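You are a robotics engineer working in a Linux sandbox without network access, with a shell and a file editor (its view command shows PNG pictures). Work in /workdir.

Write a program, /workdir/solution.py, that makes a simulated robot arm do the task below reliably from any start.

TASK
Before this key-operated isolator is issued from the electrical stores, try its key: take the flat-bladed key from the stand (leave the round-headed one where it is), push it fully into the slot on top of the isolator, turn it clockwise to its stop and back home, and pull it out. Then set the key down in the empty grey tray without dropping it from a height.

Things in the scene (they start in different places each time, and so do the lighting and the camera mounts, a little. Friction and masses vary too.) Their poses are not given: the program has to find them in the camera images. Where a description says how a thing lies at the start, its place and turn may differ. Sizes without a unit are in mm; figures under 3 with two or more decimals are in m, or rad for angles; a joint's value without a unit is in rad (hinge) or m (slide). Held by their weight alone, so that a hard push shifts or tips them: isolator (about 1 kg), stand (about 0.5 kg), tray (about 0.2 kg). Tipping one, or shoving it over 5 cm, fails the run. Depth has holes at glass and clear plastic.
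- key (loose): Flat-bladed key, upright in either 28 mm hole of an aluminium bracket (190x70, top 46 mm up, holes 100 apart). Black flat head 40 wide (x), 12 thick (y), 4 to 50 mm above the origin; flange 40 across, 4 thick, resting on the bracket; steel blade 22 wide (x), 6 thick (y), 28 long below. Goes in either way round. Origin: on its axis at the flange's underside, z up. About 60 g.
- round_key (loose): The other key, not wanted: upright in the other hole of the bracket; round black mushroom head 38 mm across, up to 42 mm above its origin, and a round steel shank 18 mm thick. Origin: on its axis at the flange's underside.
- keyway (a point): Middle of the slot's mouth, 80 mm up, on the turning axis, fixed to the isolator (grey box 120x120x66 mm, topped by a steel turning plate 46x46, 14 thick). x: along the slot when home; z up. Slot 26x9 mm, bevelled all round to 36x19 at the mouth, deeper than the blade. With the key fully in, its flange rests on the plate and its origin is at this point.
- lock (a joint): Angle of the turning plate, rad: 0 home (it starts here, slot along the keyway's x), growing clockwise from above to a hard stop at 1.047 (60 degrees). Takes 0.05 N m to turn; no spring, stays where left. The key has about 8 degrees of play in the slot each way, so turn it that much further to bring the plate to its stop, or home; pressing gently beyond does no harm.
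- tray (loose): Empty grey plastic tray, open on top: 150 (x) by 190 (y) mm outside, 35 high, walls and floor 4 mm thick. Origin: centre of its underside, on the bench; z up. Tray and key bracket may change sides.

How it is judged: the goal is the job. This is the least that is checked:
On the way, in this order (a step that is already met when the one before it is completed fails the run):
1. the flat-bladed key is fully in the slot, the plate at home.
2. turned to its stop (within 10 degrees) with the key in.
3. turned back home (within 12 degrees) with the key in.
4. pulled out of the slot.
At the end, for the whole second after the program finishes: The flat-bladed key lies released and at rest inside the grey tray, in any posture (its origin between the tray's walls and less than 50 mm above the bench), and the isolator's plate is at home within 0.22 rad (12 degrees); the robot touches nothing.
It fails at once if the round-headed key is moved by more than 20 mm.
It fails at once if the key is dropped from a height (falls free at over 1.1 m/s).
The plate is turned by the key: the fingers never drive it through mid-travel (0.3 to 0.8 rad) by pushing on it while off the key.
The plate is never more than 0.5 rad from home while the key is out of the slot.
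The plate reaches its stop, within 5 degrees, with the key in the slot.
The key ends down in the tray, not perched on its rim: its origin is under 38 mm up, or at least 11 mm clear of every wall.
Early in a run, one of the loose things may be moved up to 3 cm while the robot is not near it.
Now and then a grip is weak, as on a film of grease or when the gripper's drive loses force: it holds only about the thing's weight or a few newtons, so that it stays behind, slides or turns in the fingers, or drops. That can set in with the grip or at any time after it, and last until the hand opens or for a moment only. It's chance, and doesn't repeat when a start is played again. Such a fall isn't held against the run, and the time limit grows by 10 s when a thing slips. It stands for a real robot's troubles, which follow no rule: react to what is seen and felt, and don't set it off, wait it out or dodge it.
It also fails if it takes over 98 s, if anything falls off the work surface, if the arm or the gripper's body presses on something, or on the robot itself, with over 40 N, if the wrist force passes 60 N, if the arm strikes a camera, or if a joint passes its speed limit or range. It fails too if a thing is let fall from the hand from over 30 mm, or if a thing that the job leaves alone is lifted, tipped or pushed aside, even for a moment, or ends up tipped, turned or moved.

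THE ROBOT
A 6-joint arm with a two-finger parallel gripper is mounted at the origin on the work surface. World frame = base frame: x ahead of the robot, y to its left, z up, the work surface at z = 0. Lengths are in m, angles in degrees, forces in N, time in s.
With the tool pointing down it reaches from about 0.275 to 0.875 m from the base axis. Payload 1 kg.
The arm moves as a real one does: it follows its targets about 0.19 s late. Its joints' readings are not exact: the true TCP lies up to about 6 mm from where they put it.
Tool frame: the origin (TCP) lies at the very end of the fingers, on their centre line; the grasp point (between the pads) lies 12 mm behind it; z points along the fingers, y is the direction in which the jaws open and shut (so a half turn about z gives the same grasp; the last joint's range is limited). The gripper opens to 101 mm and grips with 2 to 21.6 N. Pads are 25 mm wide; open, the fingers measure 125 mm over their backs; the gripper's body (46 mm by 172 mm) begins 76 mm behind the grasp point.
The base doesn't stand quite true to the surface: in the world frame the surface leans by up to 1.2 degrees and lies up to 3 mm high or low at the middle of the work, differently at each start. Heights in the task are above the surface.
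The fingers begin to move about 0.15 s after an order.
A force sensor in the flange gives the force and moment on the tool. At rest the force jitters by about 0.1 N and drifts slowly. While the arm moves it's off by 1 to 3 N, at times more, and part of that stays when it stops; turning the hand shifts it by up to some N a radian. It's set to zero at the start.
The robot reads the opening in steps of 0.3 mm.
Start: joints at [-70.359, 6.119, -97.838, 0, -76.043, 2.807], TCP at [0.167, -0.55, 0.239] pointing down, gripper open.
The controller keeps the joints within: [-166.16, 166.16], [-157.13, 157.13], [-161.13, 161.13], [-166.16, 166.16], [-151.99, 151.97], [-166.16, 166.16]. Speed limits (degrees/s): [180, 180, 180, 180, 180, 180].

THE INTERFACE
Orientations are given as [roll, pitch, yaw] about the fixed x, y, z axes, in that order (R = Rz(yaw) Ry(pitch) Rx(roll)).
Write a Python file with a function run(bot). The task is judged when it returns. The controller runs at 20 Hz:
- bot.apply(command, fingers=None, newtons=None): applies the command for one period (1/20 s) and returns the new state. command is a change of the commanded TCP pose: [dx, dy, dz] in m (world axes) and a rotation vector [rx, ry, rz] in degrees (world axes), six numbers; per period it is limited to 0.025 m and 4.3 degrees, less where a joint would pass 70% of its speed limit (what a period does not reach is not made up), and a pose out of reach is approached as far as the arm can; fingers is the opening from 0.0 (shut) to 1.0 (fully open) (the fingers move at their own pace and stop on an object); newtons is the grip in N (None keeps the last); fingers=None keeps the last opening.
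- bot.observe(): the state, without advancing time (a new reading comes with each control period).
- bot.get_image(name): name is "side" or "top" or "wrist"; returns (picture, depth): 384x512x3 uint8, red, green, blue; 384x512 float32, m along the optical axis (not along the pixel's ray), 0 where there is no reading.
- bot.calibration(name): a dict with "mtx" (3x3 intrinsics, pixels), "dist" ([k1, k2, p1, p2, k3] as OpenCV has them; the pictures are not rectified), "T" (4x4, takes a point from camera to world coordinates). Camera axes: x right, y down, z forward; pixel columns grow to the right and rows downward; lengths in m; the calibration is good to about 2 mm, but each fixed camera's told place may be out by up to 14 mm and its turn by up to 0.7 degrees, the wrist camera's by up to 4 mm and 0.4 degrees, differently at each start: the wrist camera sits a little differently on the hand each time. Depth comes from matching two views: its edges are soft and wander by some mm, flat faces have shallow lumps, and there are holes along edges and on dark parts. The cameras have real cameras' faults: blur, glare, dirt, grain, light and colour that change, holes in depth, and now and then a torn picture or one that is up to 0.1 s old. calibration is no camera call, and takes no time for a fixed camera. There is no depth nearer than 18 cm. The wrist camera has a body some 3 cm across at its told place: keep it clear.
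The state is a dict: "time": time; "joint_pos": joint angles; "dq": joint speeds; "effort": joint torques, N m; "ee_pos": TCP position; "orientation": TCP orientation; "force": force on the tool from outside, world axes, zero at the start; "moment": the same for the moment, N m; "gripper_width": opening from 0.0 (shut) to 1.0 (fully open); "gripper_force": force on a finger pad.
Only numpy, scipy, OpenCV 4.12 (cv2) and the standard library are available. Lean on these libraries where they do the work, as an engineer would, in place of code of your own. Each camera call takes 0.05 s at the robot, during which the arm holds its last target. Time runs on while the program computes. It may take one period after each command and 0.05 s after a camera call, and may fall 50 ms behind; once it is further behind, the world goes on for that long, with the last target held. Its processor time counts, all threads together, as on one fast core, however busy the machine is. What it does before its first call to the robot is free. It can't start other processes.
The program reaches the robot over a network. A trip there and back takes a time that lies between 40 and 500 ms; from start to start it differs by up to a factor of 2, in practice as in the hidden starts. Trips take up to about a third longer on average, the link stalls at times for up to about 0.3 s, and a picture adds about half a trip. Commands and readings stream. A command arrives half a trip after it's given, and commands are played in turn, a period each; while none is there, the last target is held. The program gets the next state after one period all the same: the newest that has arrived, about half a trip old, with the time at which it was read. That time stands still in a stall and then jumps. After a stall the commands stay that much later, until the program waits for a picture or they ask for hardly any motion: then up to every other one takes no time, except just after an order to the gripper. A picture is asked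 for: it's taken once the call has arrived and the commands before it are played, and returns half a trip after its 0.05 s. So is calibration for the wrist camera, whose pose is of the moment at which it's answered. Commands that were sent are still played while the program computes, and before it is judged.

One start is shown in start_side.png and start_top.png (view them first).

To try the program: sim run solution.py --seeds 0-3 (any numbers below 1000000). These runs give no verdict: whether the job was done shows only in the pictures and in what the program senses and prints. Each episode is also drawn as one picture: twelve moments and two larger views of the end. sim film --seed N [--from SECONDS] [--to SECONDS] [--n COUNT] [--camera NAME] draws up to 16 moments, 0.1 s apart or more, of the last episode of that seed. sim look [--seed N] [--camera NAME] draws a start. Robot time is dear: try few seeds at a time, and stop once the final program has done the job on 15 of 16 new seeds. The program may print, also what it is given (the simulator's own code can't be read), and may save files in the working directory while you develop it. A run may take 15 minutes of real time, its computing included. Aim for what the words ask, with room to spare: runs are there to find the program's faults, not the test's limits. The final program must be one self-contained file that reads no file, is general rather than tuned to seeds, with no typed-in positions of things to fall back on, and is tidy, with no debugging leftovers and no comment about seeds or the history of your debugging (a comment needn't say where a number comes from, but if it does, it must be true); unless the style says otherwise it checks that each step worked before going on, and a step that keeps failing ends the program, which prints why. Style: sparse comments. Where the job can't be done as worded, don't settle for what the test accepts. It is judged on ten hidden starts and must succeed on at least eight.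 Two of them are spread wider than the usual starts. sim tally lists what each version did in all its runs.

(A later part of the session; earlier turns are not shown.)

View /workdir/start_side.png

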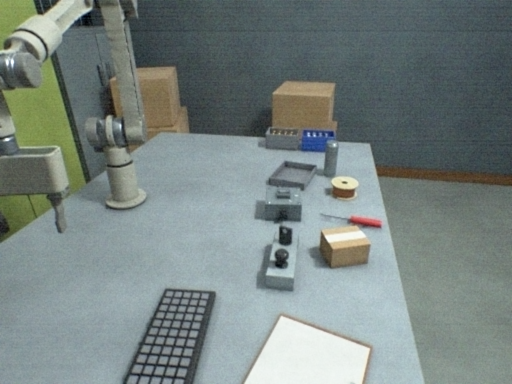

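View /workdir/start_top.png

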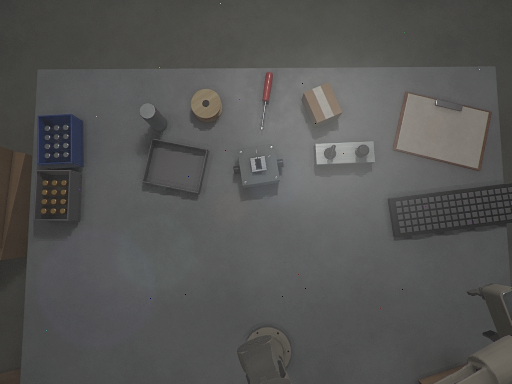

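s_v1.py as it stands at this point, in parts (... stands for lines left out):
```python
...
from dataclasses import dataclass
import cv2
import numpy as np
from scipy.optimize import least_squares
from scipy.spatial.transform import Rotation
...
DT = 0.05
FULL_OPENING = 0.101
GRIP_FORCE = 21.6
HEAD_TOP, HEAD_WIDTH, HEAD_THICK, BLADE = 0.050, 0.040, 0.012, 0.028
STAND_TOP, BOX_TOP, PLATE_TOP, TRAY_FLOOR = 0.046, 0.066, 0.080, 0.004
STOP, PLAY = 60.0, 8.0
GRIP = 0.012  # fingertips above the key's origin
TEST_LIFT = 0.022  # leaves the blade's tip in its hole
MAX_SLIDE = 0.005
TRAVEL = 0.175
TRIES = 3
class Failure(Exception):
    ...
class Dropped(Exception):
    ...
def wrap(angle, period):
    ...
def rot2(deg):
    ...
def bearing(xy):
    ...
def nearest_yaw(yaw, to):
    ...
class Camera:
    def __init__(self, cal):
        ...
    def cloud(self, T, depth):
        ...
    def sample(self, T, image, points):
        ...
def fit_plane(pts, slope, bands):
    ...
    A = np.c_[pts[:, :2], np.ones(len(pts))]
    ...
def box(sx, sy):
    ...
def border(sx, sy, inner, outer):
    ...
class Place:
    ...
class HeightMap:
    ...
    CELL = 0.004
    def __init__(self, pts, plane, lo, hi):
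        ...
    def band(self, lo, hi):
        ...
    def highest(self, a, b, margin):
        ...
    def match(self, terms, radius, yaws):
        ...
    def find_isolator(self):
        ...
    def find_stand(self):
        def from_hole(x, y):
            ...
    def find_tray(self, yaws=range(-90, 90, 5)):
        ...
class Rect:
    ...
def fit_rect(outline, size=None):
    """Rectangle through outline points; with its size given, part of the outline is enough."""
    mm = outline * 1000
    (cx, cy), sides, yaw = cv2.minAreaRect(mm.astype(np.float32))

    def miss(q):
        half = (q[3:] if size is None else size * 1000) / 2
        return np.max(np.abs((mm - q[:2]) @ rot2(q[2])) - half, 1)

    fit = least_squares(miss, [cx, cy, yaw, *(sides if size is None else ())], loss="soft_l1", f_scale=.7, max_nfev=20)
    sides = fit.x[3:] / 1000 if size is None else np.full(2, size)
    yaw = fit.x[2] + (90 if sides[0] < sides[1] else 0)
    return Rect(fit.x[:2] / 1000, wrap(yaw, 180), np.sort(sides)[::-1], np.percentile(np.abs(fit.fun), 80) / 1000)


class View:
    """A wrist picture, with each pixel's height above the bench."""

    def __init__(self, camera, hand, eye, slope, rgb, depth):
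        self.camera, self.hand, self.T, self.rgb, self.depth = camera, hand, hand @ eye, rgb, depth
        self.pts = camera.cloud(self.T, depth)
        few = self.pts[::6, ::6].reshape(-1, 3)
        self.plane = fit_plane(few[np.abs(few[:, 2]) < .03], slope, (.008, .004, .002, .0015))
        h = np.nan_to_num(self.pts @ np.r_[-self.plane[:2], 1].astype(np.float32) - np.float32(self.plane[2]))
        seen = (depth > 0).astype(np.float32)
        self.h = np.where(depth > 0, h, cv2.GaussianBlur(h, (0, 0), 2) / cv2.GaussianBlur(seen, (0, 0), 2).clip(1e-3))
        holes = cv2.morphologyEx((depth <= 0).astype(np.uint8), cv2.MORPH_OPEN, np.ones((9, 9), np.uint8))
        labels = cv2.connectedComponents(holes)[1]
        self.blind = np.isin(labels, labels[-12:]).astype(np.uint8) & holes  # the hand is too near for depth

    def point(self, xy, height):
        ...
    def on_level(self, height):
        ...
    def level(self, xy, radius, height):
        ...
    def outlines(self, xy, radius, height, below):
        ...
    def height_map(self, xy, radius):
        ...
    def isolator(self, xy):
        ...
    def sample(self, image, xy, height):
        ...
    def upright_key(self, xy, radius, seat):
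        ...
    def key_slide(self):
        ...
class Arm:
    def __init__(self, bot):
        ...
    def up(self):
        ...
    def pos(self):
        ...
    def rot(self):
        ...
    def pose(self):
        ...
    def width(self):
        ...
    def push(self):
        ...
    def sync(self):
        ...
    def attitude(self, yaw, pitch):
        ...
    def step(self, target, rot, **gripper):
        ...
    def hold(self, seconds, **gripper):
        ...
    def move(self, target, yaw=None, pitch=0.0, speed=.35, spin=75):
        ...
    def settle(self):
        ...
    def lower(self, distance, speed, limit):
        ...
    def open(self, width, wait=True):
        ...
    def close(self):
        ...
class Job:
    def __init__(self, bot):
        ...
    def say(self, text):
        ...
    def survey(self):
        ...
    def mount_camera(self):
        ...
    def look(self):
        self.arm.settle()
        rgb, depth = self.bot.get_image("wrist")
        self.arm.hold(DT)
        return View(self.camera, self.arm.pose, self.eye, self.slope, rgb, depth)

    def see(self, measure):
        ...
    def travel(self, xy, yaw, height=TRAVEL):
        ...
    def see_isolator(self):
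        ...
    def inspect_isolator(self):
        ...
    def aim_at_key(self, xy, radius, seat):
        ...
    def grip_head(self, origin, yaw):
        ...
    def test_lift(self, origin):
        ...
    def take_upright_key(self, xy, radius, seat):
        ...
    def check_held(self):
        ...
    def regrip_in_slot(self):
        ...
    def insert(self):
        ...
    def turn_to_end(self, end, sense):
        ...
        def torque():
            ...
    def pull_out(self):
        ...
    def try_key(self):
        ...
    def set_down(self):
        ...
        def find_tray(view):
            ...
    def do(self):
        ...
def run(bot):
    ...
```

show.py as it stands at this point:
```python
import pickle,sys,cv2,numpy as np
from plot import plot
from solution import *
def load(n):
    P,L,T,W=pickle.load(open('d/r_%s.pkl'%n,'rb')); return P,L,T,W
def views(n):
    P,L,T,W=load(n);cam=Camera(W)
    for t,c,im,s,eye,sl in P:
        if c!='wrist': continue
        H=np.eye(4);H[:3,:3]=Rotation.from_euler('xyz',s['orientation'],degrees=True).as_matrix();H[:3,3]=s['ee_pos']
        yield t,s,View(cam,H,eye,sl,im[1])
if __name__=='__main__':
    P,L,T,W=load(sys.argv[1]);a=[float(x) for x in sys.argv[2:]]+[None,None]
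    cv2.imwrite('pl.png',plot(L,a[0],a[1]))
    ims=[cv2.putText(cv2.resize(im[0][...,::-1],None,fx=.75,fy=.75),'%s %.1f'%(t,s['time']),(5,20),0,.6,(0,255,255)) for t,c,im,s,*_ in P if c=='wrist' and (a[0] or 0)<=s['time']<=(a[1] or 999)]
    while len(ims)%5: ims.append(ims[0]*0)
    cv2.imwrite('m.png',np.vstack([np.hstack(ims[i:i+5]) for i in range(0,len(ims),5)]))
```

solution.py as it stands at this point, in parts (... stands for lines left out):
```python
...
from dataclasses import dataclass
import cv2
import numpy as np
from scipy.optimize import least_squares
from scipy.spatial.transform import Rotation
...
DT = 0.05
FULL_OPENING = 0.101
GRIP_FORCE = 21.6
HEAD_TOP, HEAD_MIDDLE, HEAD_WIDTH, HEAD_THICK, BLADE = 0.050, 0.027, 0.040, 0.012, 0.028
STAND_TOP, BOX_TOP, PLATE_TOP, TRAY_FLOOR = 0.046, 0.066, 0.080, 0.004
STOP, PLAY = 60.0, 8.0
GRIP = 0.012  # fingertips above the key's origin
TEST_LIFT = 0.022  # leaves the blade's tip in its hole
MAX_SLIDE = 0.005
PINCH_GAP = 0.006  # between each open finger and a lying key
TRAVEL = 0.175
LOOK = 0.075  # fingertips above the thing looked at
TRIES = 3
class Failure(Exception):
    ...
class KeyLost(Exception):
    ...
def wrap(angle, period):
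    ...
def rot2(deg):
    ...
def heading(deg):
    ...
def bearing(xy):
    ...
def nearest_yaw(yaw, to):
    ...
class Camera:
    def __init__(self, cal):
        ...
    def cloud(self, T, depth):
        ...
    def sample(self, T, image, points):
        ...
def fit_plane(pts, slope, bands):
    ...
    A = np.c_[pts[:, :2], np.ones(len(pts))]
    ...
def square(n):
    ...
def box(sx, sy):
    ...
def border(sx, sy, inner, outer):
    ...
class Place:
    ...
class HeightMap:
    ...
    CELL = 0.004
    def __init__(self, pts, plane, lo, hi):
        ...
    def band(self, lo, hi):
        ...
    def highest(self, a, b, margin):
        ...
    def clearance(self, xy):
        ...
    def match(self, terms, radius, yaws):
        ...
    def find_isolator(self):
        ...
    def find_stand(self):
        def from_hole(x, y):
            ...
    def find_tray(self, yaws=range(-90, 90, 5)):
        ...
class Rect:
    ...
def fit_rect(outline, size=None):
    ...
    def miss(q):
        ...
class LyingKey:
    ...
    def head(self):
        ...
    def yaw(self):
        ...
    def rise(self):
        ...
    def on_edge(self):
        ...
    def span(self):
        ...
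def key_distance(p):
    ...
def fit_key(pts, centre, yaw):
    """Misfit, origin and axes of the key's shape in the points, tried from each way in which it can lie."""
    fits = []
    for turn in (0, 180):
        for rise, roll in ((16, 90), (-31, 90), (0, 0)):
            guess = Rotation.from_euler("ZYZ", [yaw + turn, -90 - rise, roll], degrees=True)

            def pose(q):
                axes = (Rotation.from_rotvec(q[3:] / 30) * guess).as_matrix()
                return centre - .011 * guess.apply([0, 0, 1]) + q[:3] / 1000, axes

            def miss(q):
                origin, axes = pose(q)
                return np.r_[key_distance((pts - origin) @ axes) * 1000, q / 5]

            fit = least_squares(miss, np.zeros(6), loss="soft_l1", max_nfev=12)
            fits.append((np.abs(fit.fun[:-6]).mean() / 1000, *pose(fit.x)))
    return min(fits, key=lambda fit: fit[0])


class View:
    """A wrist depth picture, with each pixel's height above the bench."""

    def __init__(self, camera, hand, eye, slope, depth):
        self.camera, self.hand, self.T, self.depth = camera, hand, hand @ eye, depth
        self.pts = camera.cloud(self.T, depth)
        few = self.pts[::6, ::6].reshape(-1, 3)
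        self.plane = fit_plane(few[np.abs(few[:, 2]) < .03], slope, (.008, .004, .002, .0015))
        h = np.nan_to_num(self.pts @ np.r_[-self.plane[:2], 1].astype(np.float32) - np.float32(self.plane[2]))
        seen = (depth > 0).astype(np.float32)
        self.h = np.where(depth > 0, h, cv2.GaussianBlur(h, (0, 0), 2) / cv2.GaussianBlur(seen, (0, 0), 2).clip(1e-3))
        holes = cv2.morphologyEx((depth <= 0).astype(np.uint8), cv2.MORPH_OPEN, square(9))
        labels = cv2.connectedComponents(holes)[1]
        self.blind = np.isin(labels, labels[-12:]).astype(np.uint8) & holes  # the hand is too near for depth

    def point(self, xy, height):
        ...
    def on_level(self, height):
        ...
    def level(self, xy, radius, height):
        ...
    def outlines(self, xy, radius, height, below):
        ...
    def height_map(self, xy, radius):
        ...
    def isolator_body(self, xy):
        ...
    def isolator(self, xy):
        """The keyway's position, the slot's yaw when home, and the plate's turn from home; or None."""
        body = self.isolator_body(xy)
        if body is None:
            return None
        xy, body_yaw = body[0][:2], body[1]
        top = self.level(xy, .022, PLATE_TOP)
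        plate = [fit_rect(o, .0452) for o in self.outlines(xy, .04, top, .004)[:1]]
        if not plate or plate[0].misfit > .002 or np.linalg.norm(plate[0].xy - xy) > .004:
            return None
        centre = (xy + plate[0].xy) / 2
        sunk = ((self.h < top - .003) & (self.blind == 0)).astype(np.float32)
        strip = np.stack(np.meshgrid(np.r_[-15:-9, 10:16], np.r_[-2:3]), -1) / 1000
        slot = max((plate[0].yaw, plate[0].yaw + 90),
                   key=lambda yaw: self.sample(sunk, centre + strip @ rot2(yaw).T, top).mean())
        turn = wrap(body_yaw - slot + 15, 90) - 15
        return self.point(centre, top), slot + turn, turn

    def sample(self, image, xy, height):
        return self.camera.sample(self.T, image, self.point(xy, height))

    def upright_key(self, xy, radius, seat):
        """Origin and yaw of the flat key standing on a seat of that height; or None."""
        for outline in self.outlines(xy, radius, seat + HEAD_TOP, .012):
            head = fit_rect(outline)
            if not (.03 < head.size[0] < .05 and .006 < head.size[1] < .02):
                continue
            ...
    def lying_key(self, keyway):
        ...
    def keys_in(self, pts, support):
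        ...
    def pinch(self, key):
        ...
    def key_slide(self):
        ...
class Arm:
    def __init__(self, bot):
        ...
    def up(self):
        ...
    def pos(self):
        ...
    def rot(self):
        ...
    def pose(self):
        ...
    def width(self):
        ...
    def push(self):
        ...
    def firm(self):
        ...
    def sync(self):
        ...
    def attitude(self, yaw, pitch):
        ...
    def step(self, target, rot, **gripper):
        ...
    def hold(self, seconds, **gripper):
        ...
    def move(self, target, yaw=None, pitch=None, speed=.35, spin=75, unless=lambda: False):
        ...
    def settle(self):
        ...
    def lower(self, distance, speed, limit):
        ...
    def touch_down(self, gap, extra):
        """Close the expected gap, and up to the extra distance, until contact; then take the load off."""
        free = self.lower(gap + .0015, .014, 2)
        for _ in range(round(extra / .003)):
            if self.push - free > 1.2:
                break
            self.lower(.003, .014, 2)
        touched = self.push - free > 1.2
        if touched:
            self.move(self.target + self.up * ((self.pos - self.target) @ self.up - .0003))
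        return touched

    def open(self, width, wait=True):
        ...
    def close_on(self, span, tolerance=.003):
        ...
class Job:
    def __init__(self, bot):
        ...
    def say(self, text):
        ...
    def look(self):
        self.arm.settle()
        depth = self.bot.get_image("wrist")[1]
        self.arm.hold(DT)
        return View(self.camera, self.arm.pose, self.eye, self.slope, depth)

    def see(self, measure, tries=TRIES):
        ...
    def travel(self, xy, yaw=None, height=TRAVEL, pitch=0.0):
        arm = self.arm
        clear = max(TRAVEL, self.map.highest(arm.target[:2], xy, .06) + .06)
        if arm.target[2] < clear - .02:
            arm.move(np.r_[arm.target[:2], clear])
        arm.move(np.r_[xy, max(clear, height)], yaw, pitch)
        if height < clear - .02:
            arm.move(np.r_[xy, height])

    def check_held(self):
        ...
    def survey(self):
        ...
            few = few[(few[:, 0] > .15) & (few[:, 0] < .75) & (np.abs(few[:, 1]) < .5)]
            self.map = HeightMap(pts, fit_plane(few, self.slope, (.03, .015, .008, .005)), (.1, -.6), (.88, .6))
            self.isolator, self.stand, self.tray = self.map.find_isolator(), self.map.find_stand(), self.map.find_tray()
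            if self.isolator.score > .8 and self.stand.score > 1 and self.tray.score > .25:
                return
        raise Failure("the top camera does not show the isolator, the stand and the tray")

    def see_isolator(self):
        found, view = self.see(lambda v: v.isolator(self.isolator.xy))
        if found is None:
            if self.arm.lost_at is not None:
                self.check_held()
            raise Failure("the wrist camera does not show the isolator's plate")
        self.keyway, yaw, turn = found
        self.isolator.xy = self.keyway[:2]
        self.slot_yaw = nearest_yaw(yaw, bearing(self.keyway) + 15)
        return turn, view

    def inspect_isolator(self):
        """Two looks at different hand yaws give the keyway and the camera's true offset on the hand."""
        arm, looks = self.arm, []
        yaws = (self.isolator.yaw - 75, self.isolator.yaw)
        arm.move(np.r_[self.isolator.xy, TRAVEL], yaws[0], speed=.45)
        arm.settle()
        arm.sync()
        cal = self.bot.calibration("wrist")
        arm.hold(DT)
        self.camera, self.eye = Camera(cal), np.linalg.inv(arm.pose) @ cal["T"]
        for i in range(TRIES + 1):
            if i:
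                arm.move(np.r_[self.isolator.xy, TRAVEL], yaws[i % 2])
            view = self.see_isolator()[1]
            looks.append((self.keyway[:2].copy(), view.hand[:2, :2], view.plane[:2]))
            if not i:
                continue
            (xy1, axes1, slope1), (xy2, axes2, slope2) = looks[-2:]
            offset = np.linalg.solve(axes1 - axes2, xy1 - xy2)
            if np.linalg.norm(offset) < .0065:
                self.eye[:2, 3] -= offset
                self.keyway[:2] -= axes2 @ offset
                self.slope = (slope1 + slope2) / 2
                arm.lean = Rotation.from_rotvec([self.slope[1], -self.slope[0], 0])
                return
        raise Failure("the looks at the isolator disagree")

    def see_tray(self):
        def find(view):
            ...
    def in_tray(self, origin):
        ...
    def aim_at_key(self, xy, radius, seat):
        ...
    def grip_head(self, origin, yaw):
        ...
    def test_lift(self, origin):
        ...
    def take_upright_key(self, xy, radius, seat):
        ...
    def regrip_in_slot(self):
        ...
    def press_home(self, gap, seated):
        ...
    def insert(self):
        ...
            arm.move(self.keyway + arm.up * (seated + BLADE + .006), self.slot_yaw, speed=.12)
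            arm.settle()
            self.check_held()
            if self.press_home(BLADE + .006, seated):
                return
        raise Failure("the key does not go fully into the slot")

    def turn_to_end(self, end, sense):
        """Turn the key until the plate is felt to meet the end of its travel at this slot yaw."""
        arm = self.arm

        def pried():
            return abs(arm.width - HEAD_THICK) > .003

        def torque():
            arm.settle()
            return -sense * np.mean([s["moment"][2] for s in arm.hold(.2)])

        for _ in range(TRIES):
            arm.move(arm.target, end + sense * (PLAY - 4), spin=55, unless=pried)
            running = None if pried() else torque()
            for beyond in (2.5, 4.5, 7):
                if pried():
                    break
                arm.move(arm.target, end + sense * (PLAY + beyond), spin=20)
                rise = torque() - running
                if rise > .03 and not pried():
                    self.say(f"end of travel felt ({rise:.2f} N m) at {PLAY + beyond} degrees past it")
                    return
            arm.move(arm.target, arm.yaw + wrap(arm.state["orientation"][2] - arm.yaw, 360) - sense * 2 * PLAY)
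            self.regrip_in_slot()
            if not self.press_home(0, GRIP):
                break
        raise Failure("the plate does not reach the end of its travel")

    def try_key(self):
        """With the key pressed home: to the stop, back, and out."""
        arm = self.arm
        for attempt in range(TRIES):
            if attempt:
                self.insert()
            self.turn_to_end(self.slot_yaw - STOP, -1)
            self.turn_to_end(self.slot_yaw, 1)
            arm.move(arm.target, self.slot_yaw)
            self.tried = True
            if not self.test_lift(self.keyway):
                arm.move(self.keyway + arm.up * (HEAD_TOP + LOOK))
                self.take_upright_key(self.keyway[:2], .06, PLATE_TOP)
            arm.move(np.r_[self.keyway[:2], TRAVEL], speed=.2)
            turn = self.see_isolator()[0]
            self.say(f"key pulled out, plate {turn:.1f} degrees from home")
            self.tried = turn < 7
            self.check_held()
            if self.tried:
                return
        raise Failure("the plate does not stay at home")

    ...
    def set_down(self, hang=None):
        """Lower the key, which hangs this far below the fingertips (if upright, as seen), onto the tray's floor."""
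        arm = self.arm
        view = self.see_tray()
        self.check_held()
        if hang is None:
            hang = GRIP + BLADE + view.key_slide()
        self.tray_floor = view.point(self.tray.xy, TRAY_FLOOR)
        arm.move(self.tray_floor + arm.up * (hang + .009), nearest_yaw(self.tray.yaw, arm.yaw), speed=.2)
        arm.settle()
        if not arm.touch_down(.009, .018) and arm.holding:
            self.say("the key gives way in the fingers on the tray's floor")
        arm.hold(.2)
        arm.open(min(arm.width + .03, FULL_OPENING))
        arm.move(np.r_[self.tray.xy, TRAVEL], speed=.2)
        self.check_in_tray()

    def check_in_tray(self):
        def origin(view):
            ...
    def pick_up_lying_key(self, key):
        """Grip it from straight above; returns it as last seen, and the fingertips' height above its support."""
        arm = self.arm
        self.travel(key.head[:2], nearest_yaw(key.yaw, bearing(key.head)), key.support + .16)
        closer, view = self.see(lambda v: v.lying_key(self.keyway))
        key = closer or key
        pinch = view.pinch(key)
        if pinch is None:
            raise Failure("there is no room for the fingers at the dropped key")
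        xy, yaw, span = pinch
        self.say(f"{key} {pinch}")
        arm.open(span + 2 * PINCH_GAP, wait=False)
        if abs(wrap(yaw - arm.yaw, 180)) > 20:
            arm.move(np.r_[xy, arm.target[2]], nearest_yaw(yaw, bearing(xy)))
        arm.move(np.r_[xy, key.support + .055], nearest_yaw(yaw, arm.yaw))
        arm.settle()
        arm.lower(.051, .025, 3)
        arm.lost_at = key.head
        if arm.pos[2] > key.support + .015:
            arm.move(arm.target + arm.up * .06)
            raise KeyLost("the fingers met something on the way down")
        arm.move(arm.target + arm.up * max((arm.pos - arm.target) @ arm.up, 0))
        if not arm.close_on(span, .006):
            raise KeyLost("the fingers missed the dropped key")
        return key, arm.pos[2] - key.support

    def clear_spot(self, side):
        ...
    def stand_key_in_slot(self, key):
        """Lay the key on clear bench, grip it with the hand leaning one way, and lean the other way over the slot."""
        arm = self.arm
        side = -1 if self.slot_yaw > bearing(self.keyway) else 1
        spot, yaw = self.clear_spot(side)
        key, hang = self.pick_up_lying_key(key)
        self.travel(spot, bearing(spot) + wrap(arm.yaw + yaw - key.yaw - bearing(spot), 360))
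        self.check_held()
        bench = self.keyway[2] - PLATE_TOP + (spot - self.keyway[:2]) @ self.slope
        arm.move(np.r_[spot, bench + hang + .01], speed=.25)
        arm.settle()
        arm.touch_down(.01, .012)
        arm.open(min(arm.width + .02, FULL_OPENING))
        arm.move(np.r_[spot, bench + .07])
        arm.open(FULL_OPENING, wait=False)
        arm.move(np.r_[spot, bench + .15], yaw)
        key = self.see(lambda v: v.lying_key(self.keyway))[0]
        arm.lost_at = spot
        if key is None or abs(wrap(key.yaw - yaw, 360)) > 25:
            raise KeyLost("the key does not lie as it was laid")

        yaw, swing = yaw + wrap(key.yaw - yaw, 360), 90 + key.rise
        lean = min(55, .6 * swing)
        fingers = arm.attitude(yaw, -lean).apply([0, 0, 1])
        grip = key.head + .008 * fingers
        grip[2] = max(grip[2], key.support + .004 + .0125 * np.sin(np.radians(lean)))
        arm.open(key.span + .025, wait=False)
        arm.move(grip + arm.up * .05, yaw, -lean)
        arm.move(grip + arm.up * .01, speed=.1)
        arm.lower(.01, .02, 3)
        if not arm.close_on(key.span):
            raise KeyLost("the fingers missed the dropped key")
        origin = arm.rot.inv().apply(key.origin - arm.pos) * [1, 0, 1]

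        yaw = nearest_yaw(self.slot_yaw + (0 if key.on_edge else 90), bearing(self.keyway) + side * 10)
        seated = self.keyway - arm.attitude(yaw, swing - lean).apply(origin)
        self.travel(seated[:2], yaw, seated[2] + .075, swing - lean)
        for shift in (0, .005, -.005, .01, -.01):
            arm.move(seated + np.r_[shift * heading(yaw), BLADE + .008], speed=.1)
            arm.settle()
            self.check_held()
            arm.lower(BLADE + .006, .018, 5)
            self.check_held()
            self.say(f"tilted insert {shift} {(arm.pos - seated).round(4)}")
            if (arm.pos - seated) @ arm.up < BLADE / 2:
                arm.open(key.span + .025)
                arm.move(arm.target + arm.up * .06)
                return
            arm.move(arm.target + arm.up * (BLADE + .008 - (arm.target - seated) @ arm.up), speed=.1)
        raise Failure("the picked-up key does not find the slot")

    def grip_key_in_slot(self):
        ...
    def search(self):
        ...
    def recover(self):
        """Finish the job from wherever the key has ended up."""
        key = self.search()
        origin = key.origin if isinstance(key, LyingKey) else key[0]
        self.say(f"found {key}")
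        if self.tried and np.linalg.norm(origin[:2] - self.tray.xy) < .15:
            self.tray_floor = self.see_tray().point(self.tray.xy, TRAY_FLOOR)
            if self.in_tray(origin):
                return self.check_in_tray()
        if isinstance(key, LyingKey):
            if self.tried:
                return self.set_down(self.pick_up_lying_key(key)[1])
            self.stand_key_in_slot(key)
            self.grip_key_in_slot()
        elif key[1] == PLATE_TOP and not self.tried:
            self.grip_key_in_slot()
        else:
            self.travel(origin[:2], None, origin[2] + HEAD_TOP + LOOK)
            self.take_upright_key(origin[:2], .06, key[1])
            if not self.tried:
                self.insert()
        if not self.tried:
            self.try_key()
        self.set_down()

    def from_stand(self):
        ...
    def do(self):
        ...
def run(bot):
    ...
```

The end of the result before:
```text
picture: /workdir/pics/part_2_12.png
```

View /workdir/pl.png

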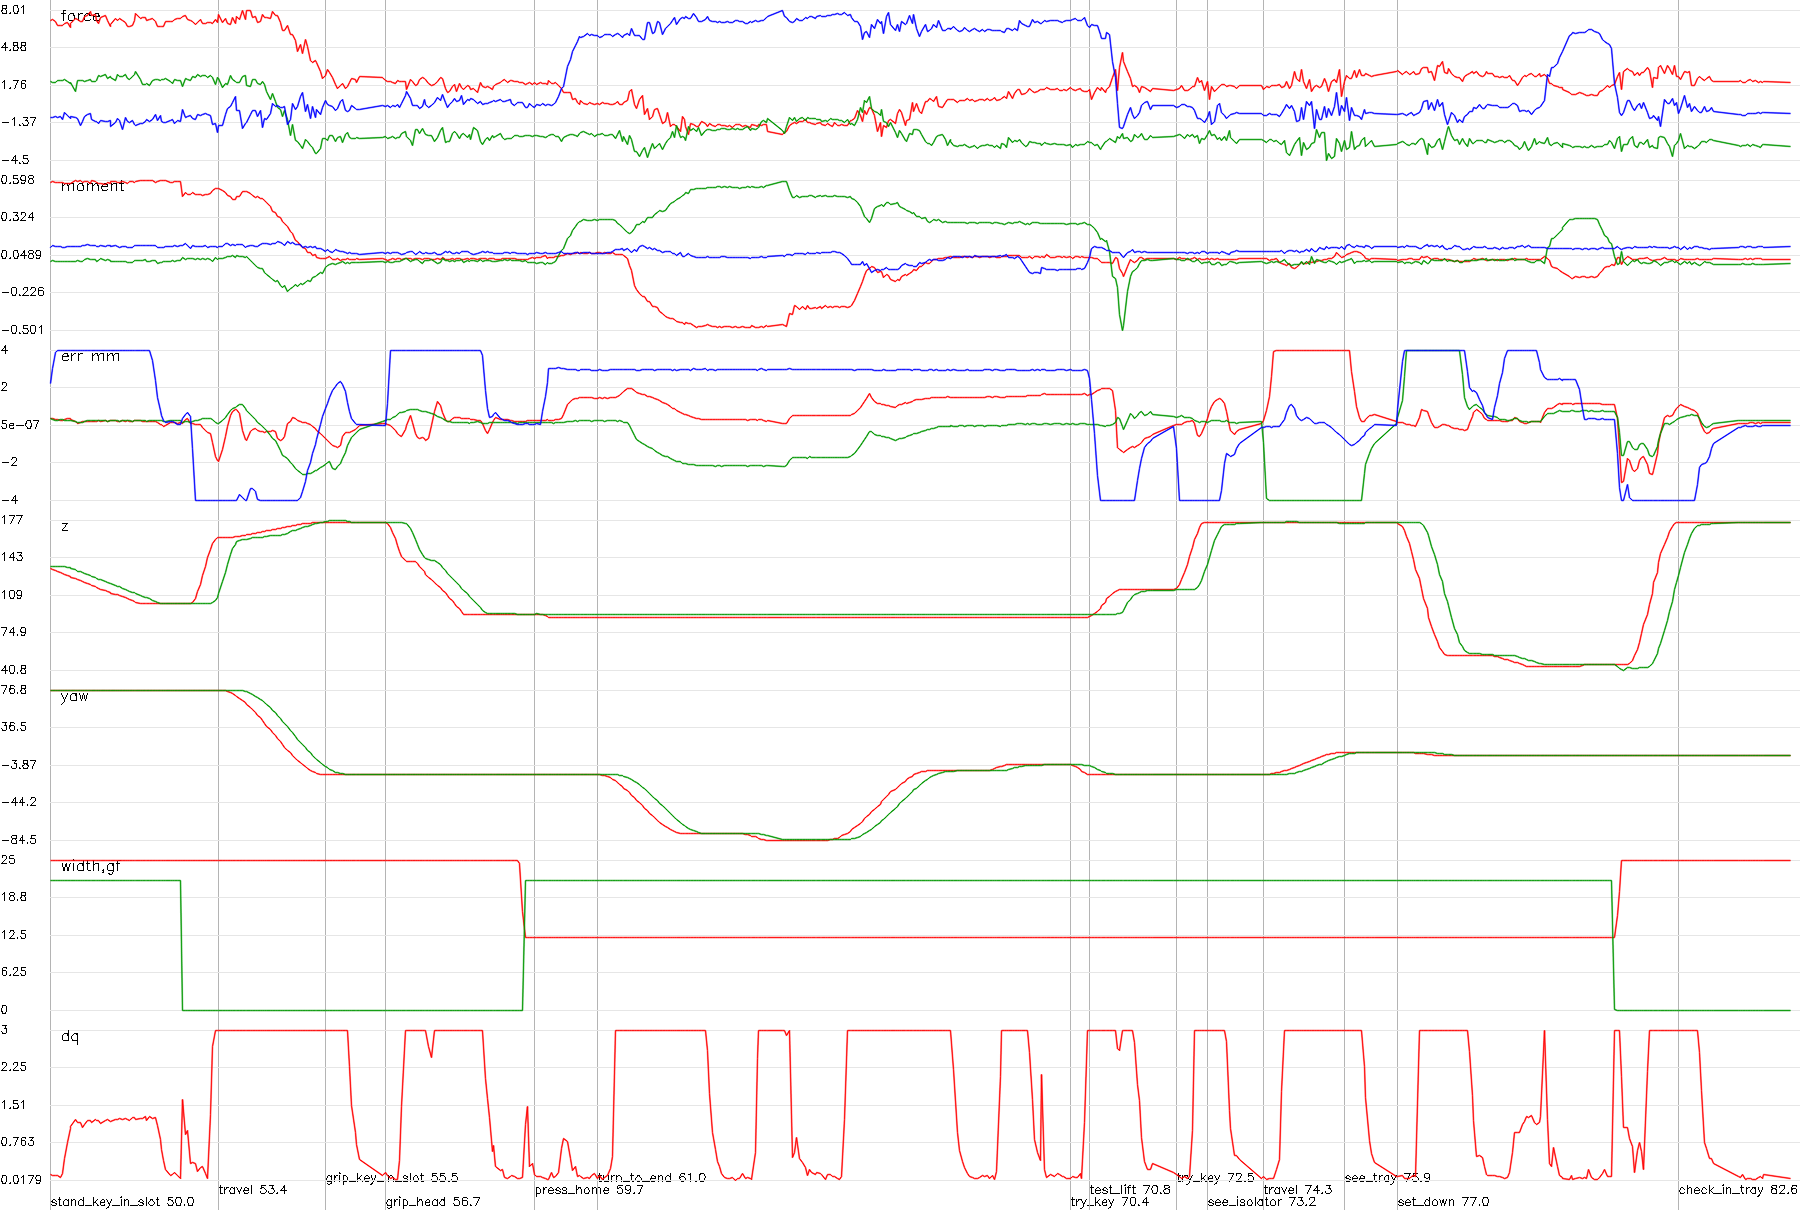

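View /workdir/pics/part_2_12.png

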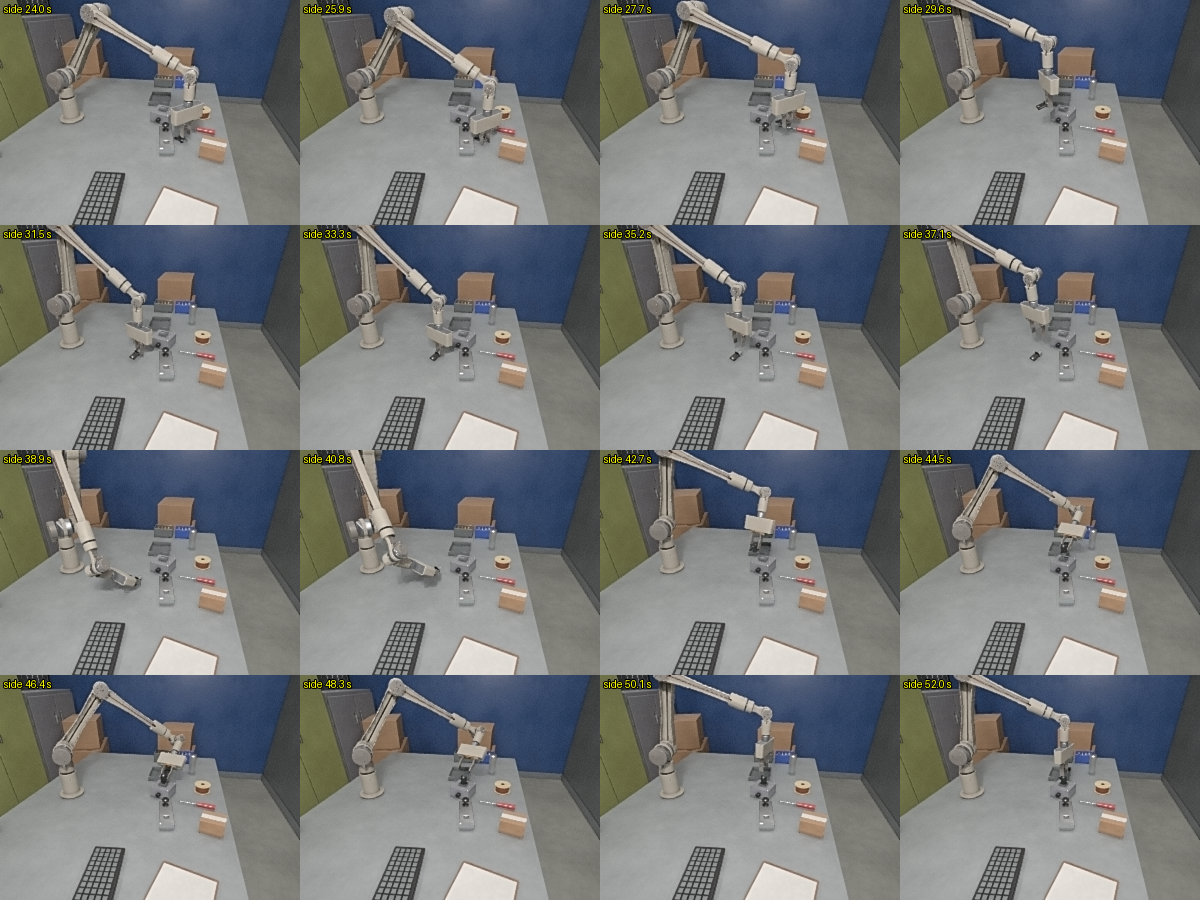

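```bash
cd /workdir; cat > edit.py <<'E'
s=open('solution.py').read()
def between(a,b,new):
    global s
    i=s.index(a);j=s.index(b,i) if b else len(s);s=s[:i]+new+s[j:]
def rep(a,b):
    global s
    assert s.count(a)==1,a
    s=s.replace(a,b)
rep('"""A wrist depth picture, with','"""A wrist picture, with')
rep('slope, depth):','slope, rgb, depth):')
rep('self.T, self.depth = camera, hand, hand @ eye, depth','self.T, self.rgb, self.depth = camera, hand, hand @ eye, rgb, depth')
rep('depth = self.bot.get_image("wrist")[1]','rgb, depth = self.bot.get_image("wrist")')
rep('self.slope, depth)','self.slope, rgb, depth)')
rep('''    def sample(self, image, xy, height):
        return self.camera.sample(self.T, image, self.point(xy, height))

''','''    def plate_yaw(self, keyway):
        """Direction of the plate's edges (to within a quarter turn) where they show in front of the seated key."""
        grid = np.stack(np.mgrid[-70:71, -70:71], -1) * .0005
        grey = cv2.cvtColor(self.rgb, cv2.COLOR_RGB2GRAY).astype(np.float32)
        plan = self.camera.sample(self.T, grey, keyway + np.pad(grid, ((0, 0), (0, 0), (0, 1))))
        gx, gy = np.gradient(cv2.GaussianBlur(np.log(plan + 10), (0, 0), 1.5))
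        radius, ahead = np.linalg.norm(grid, axis=-1), grid @ self.hand[:2, 0]
        edges = (gx + 1j * gy)[(radius > .0225) & (radius < .033) & (ahead > .01)]
        return np.degrees(np.angle(np.sum(np.abs(edges) ** 2 * np.exp(4j * np.angle(edges))))) / 4

''')
rep("key=lambda yaw: self.sample(sunk, centre + strip @ rot2(yaw).T, top).mean())","key=lambda yaw: self.camera.sample(self.T, sunk, self.point(centre + strip @ rot2(yaw).T, top)).mean())")
between("    def see_isolator(self):","    def inspect_isolator",'''    def see_isolator(self):
        """Update the keyway and the slot's yaw; returns the plate's turn from home, and the picture."""
        arm = self.arm
        for _ in range(TRIES + 1):
            view, xy = self.look(), self.isolator.xy
            body = view.isolator_body(xy) or view.isolator_body(view.height_map(xy, .18).find_isolator().xy)
            if body is None:
                continue
            xy = self.isolator.xy = body[0][:2]
            found = view.isolator(xy)
            if found and (not arm.holding or np.linalg.norm(xy - arm.pos[:2]) < .01):
                self.keyway, yaw, turn = found
                self.slot_yaw = nearest_yaw(yaw, bearing(xy) + 15)
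                return turn, view
            arm.move(np.r_[xy, arm.target[2]])
        if arm.lost_at is not None:
            self.check_held()
        raise Failure("the wrist camera does not show the isolator's plate")

''')
between("    def turn_to_end","    def try_key",'''    def turn_to_end(self, end, sense):
        """Turn the key until the plate is felt or seen to be at the end of its travel, at this slot yaw."""
        arm = self.arm

        def pried():
            return abs(arm.width - HEAD_THICK) > .003

        def torque():
            arm.settle()
            return -sense * np.mean([s["moment"][2] for s in arm.hold(.2)])

        def seen_there():
            return -2 < sense * wrap(self.look().plate_yaw(self.keyway) - end, 90) < 10

        for _ in range(TRIES):
            arm.move(arm.target, end + sense * (PLAY - 4), spin=55, unless=pried)
            running = None if pried() else torque()
            for beyond in (2.5, 4.5, 7):
                if pried():
                    break
                arm.move(arm.target, end + sense * (PLAY + beyond), spin=20)
                rise = torque() - running
                if not pried() and (rise > .05 or seen_there()):
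                    self.say(f"plate {'home' if sense > 0 else 'at its stop'}, torque up by {rise:.2f} N m")
                    return
            arm.move(arm.target, arm.yaw + wrap(arm.state["orientation"][2] - arm.yaw, 360) - sense * 2 * PLAY)
            self.regrip_in_slot()
            if not self.press_home(0, GRIP):
                break
        raise Failure("the plate does not reach the end of its travel")

''')
rep("((self.pos - self.target) @ self.up - .0003))\n","((self.pos - self.target) @ self.up + .001))\n            self.hold(.4)\n")
rep('''        if not arm.touch_down(.009, .018) and arm.holding:
            self.say("the key gives way in the fingers on the tray's floor")
        arm.hold(.2)
''','''        if arm.holding and not arm.touch_down(.009, .018):
            self.say("the key gives way in the fingers on the tray's floor")
''')
rep("clear = max(TRAVEL, self.map.highest(arm.target[:2], xy, .06) + .06)","clear = np.clip(self.map.highest(arm.target[:2], xy, .06) + .06, TRAVEL, .25)")
rep('''        self.say(f"{key} {pinch}")\n''','')
rep('''            self.say(f"tilted insert {shift} {(arm.pos - seated).round(4)}")\n''','')
rep('''        self.say(f"found {key}")\n''','''        self.say(f"key found {'lying' if isinstance(key, LyingKey) else 'upright'} at {origin.round(3)}")\n''')
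open('solution.py','w').write(s)
E
python3 edit.py; sed -i 's/View(cam,H,eye,sl,im\[1\])/View(cam,H,eye,sl,*im)/' show.py
python3 - <<'E'
from show import *
import glob
for f in sorted(glob.glob('d/p2*')):
    P,L=pickle.load(open(f,'rb'));cam=Camera(P[0][1])
    for n,c,im,s in P:
        H=np.eye(4);H[:3,:3]=Rotation.from_euler('xyz',s['orientation'],degrees=True).as_matrix();H[:3,3]=s['ee_pos']
        v=View(cam,H,np.linalg.inv(H)@c['T'],np.zeros(2),*im)
        if n=='hover': K,y,_=v.isolator(s['ee_pos'][:2])
        if n in('in','stop','home'): print(f,n,wrap(v.plate_yaw(K)-y+70,90)-70)
for f in glob.glob('d/r_[0-9]*'):
    P,L,T,W=pickle.load(open(f,'rb'));d=np.array([p[2][1] for p in P[:2]]);pts=Camera(T).cloud(T['T'],d.sum(0)/(d>0).sum(0).clip(1).astype(np.float32))
    few = pts[::4, ::4].reshape(-1, 3);few = few[(few[:, 0] > .15) & (few[:, 0] < .75) & (np.abs(few[:, 1]) < .5)]
    m=HeightMap(pts,fit_plane(few,np.zeros(2),(.03,.015,.008,.005)),(.1,-.6),(.88,.6));o=[];h=m.h.copy()
    for fn,sz in((m.find_isolator,(.15,.15)),(m.find_stand,(.1,.22)),(m.find_tray,(.17,.21))):
        m.h=h.copy();a=fn();m.h[box(*sz)(*np.moveaxis((m.xy-a.xy)@rot2(a.yaw),-1,0))]=0;b=fn();o.append('%.2f/%.2f %s'%(a.score,b.score,b.xy.round(2)))
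    print(o)
E
```

```text
d/p2_500_55.pkl in -90.71939374356978
d/p2_500_55.pkl stop -64.90979291349166
d/p2_500_55.pkl home -85.02474643140548
d/p2_580_23.pkl in -90.20499650341199
d/p2_580_23.pkl stop -59.155965245782596
d/p2_580_23.pkl home -85.95940152507947
d/p2_683_-4.pkl in -92.49444714662593
d/p2_683_-4.pkl stop -60.60752431032222
d/p2_683_-4.pkl home -89.33225003358882
['1.10/0.76 [ 0.8  -0.19]', '1.40/0.51 [0.58 0.01]', '0.55/0.18 [ 0.69 -0.23]']
['1.16/0.82 [ 0.83 -0.22]', '1.39/0.48 [ 0.52 -0.05]', '0.53/0.19 [ 0.8  -0.09]']
['1.11/0.78 [ 0.78 -0.17]', '1.44/0.48 [0.54 0.  ]', '0.56/0.21 [ 0.11 -0.44]']
['1.18/0.78 [ 0.84 -0.18]', '1.43/0.48 [0.57 0.08]', '0.59/0.21 [ 0.75 -0.07]']
['1.16/0.84 [ 0.78 -0.15]', '1.43/0.52 [ 0.79 -0.16]', '0.59/0.18 [ 0.32 -0.51]']
['1.12/0.79 [ 0.8  -0.23]', '1.44/0.50 [ 0.81 -0.22]', '0.49/0.18 [0.86 0.  ]']
['1.19/0.64 [ 0.82 -0.18]', '1.42/0.51 [ 0.85 -0.18]', '0.57/0.20 [ 0.2 -0.6]']
['1.17/0.75 [ 0.82 -0.18]', '1.41/0.49 [0.72 0.18]', '0.47/0.18 [ 0.13 -0.43]']
['1.22/0.84 [ 0.82 -0.18]', '1.47/0.52 [ 0.66 -0.08]', '0.59/0.20 [ 0.8  -0.04]']
['1.13/0.87 [ 0.82 -0.27]', '1.44/0.50 [0.84 0.18]', '0.56/0.19 [ 0.81 -0.12]']
['1.08/0.85 [ 0.77 -0.2 ]', '1.45/0.50 [ 0.76 -0.21]', '0.49/0.22 [0.78 0.02]']
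```

```bash
cd /workdir; cat > x.py <<'E'
DELAY=(2,22);AFTER='try_key'
_H=HOOK
def HOOK(s,t,k):
    n=sum(l[3]=='turn_to_end' for l in s.L)
    if t=='turn_to_end' and n==8: print('forced weak drive'); return dict(k,newtons=2)
    return _H(s,t,k)
E
cat solution.py harness.py drop.py x.py > t.py; sim run t.py --seeds 20-22
```

```text
seed 20: ran (62.37 s, 0.53 s of it while the program computed)
  peaks (forces smoothed over 0.04 s; joint_speed as a share of its limit): {'wrist_N': 6.24, 'joint_speed': 0.4}
  printed:
     24.2 s: key pressed in with 6.4 N, fingertips 11.6 mm above the plate
    forced weak drive
     30.1 s: plate at its stop, torque up by 0.01 N m
     35.0 s: plate home, torque up by 0.01 N m
     37.1 s: weak grip (2.0 N, slid -3 mm), gripping again
     47.8 s: key pulled out, plate 0.1 degrees from home
    forced drop {'n': 9, 'delay': 9} 48.1583
     50.0 s: the key has dropped
     60.7 s: giving up: the dropped key cannot be found
    d/r_76057.pkl
seed 21: ran (62.05 s, 0.62 s of it while the program computed)
  peaks (forces smoothed over 0.04 s; joint_speed as a share of its limit): {'wrist_N': 6.11, 'joint_speed': 0.4}
  printed:
     26.5 s: key pressed in with 6.4 N, fingertips 11.7 mm above the plate
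    forced weak drive
     31.1 s: plate at its stop, torque up by 0.03 N m
     39.0 s: plate home, torque up by 0.05 N m
     41.1 s: weak grip (2.0 N, slid -2 mm), gripping again
     52.1 s: key pulled out, plate -0.0 degrees from home
    forced drop {'n': 15, 'delay': 15} 52.7833
     54.5 s: the key has dropped
     56.7 s: key found lying at [ 0.611 -0.446  0.034]
     60.3 s: the key is tried and rests in the tray
    d/r_15286.pkl
seed 22: ran (73.37 s, 0.82 s of it while the program computed)
  peaks (forces smoothed over 0.04 s; joint_speed as a share of its limit): {'wrist_N': 6.07, 'joint_speed': 0.39}
  printed:
     25.1 s: key pressed in with 6.8 N, fingertips 11.9 mm above the plate
    forced weak drive
     29.7 s: plate at its stop, torque up by -0.01 N m
     35.0 s: plate home, torque up by -0.01 N m
     37.0 s: weak grip (2.0 N, slid -4 mm), gripping again
     47.4 s: key pulled out, plate 1.2 degrees from home
    forced drop {'n': 10, 'delay': 10} 47.825
     49.7 s: the key has dropped
     51.6 s: key found lying at [ 0.633 -0.026  0.017]
     71.6 s: the key is tried and rests in the tray
    d/r_27493.pkl
seed 20 drawn, picture: /workdir/pics/film_35_20.png
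seed 21 drawn, picture: /workdir/pics/film_35_21.png
seed 22 drawn, picture: /workdir/pics/film_35_22.png
3 run
```

```bash
cd /workdir; python3 show.py 76057 28;cp m.png a.png;python3 show.py 15286 30;cp m.png b.png; python3 show.py 27493 28;  python3 -c "
import cv2,numpy as np
cv2.imwrite('m.png',np.vstack([cv2.imread(f) for f in ('a.png','b.png','m.png')]))"; python3 show.py 76057 20 48 >/dev/null; python3 -c "
import cv2,numpy as np
cv2.imwrite('mm.png',np.vstack([cv2.imread(f) for f in ('a.png','b.png')]))"
```

View /workdir/mm.png

View /workdir/pics/film_35_20.png

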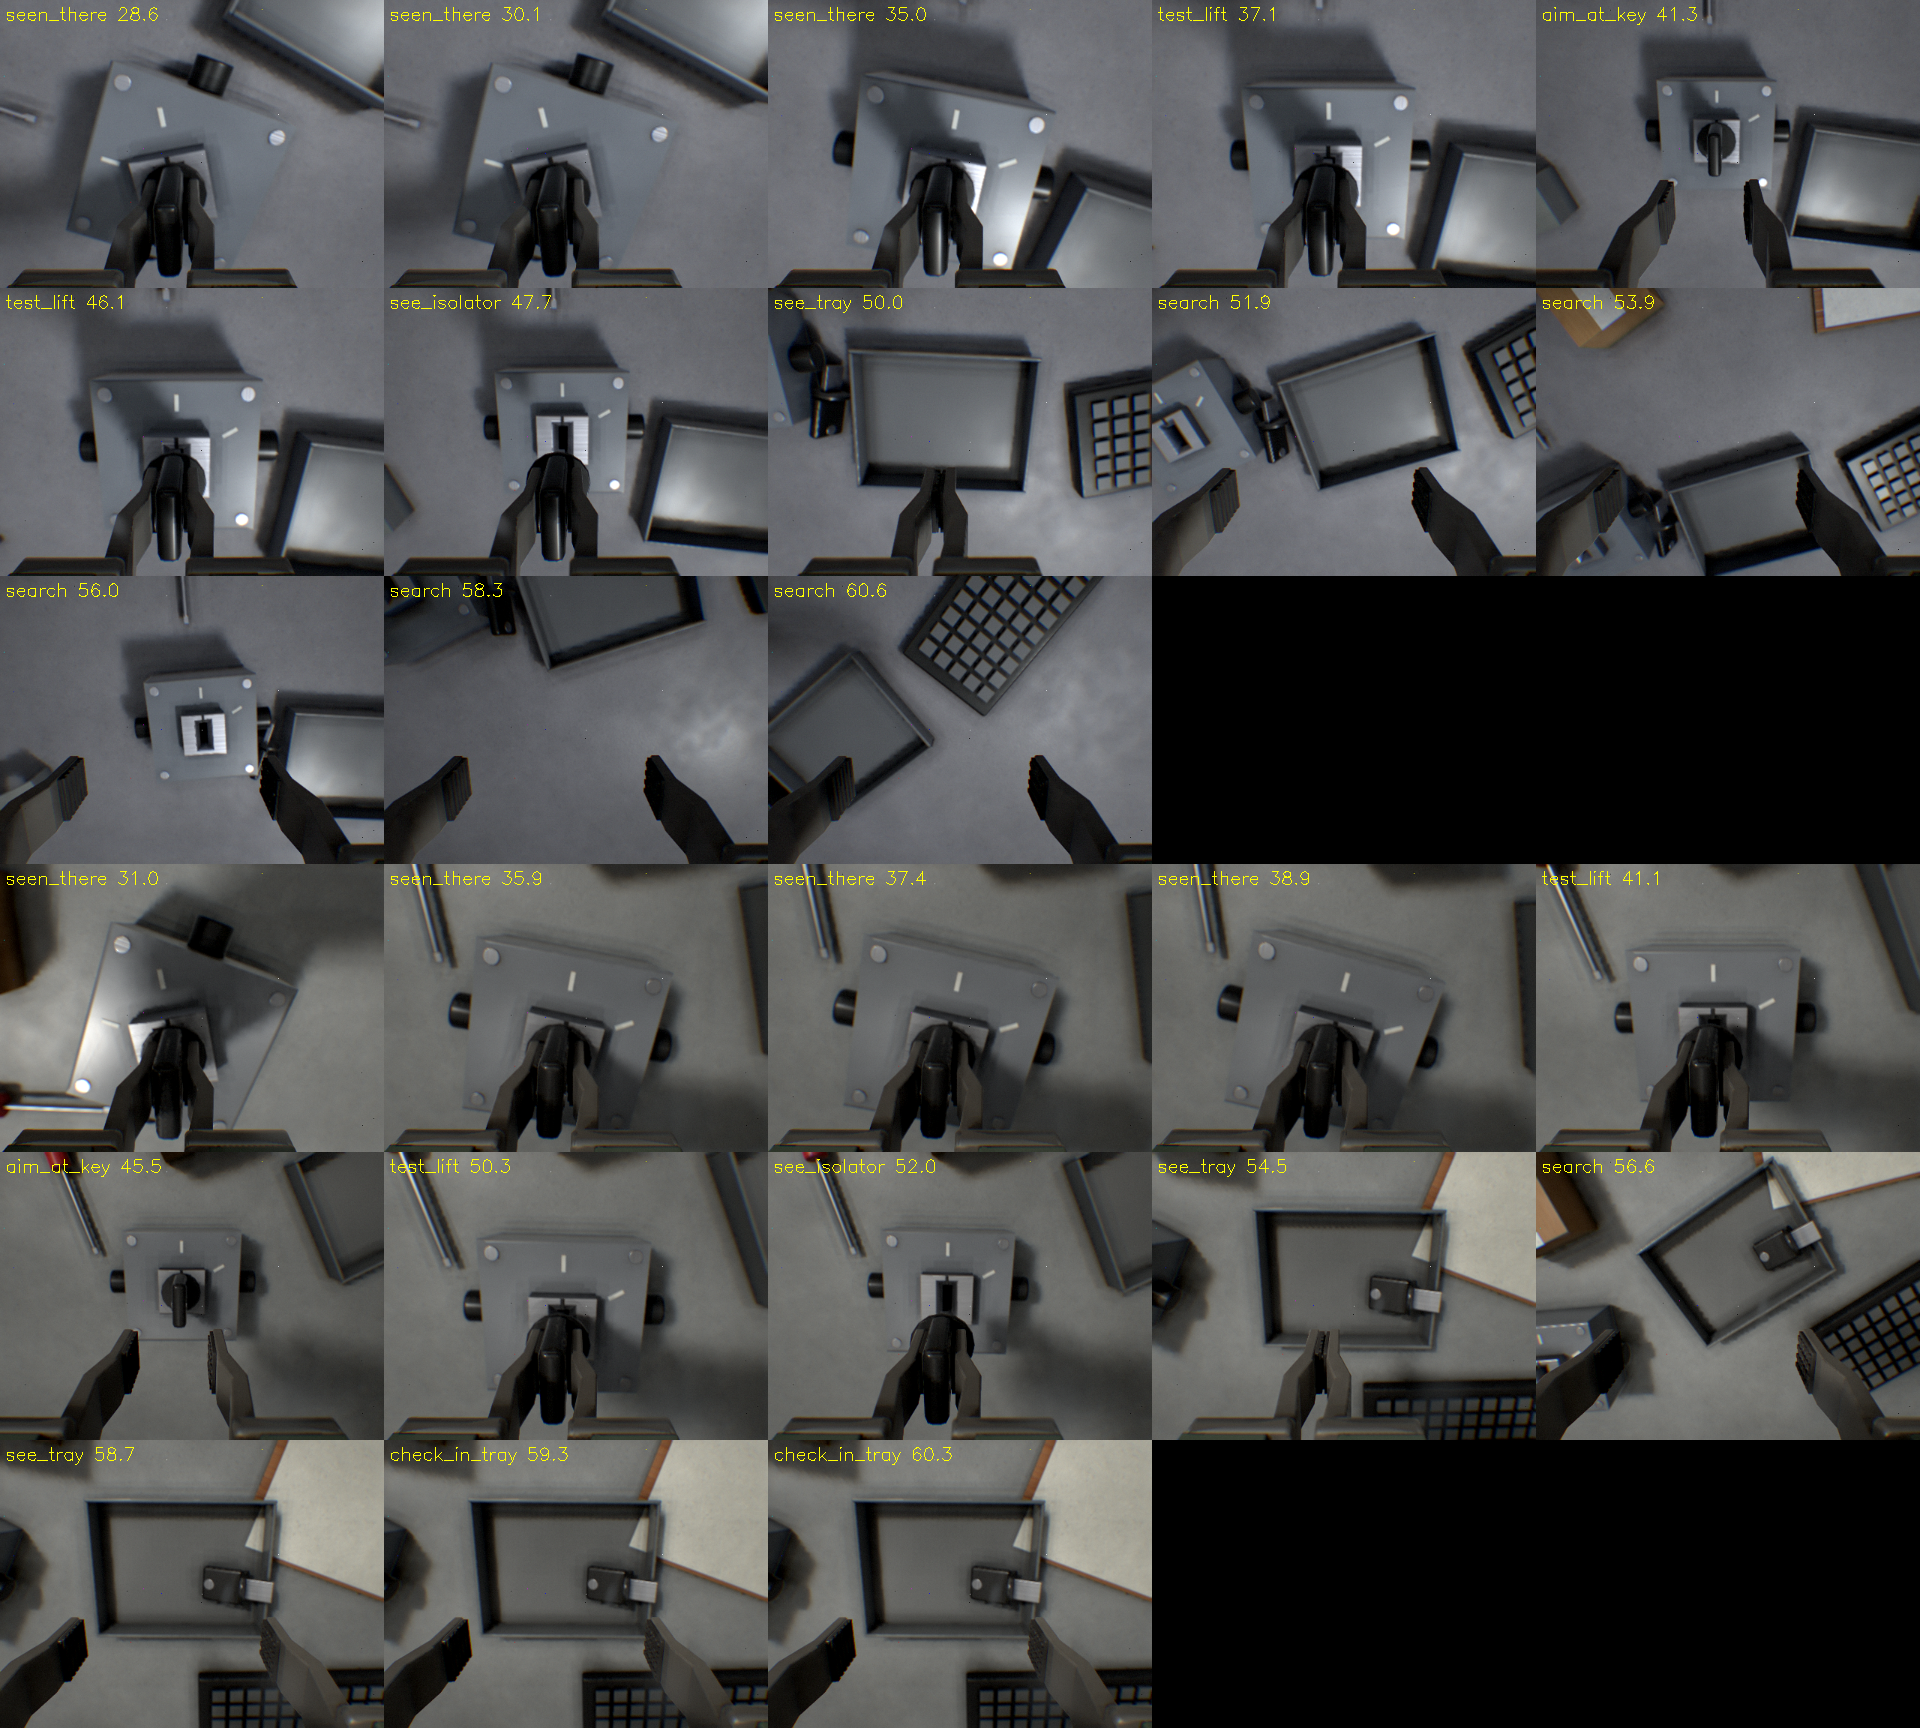

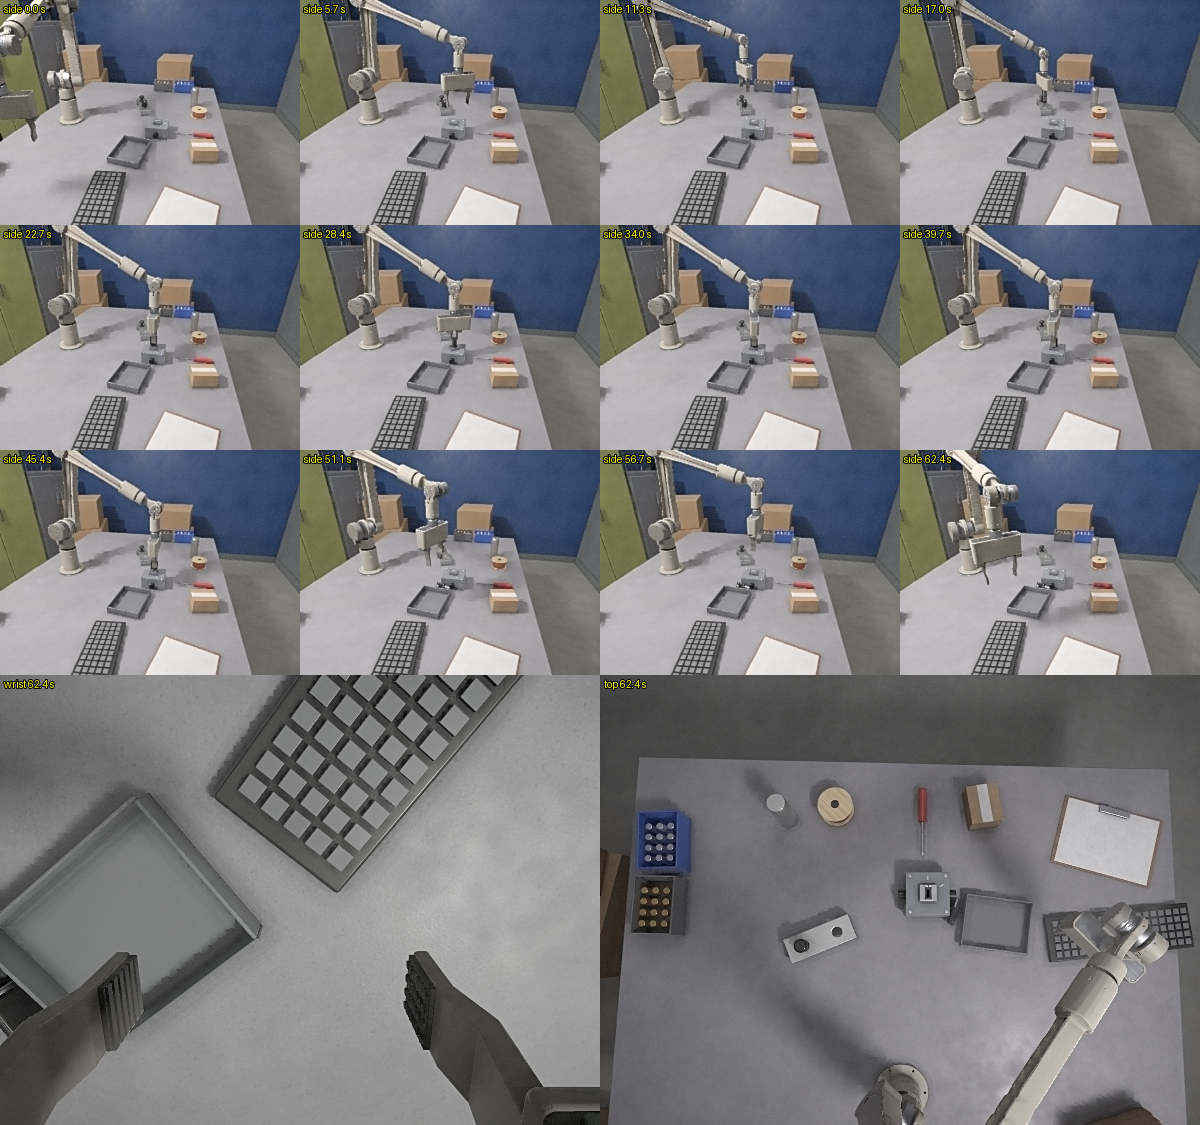

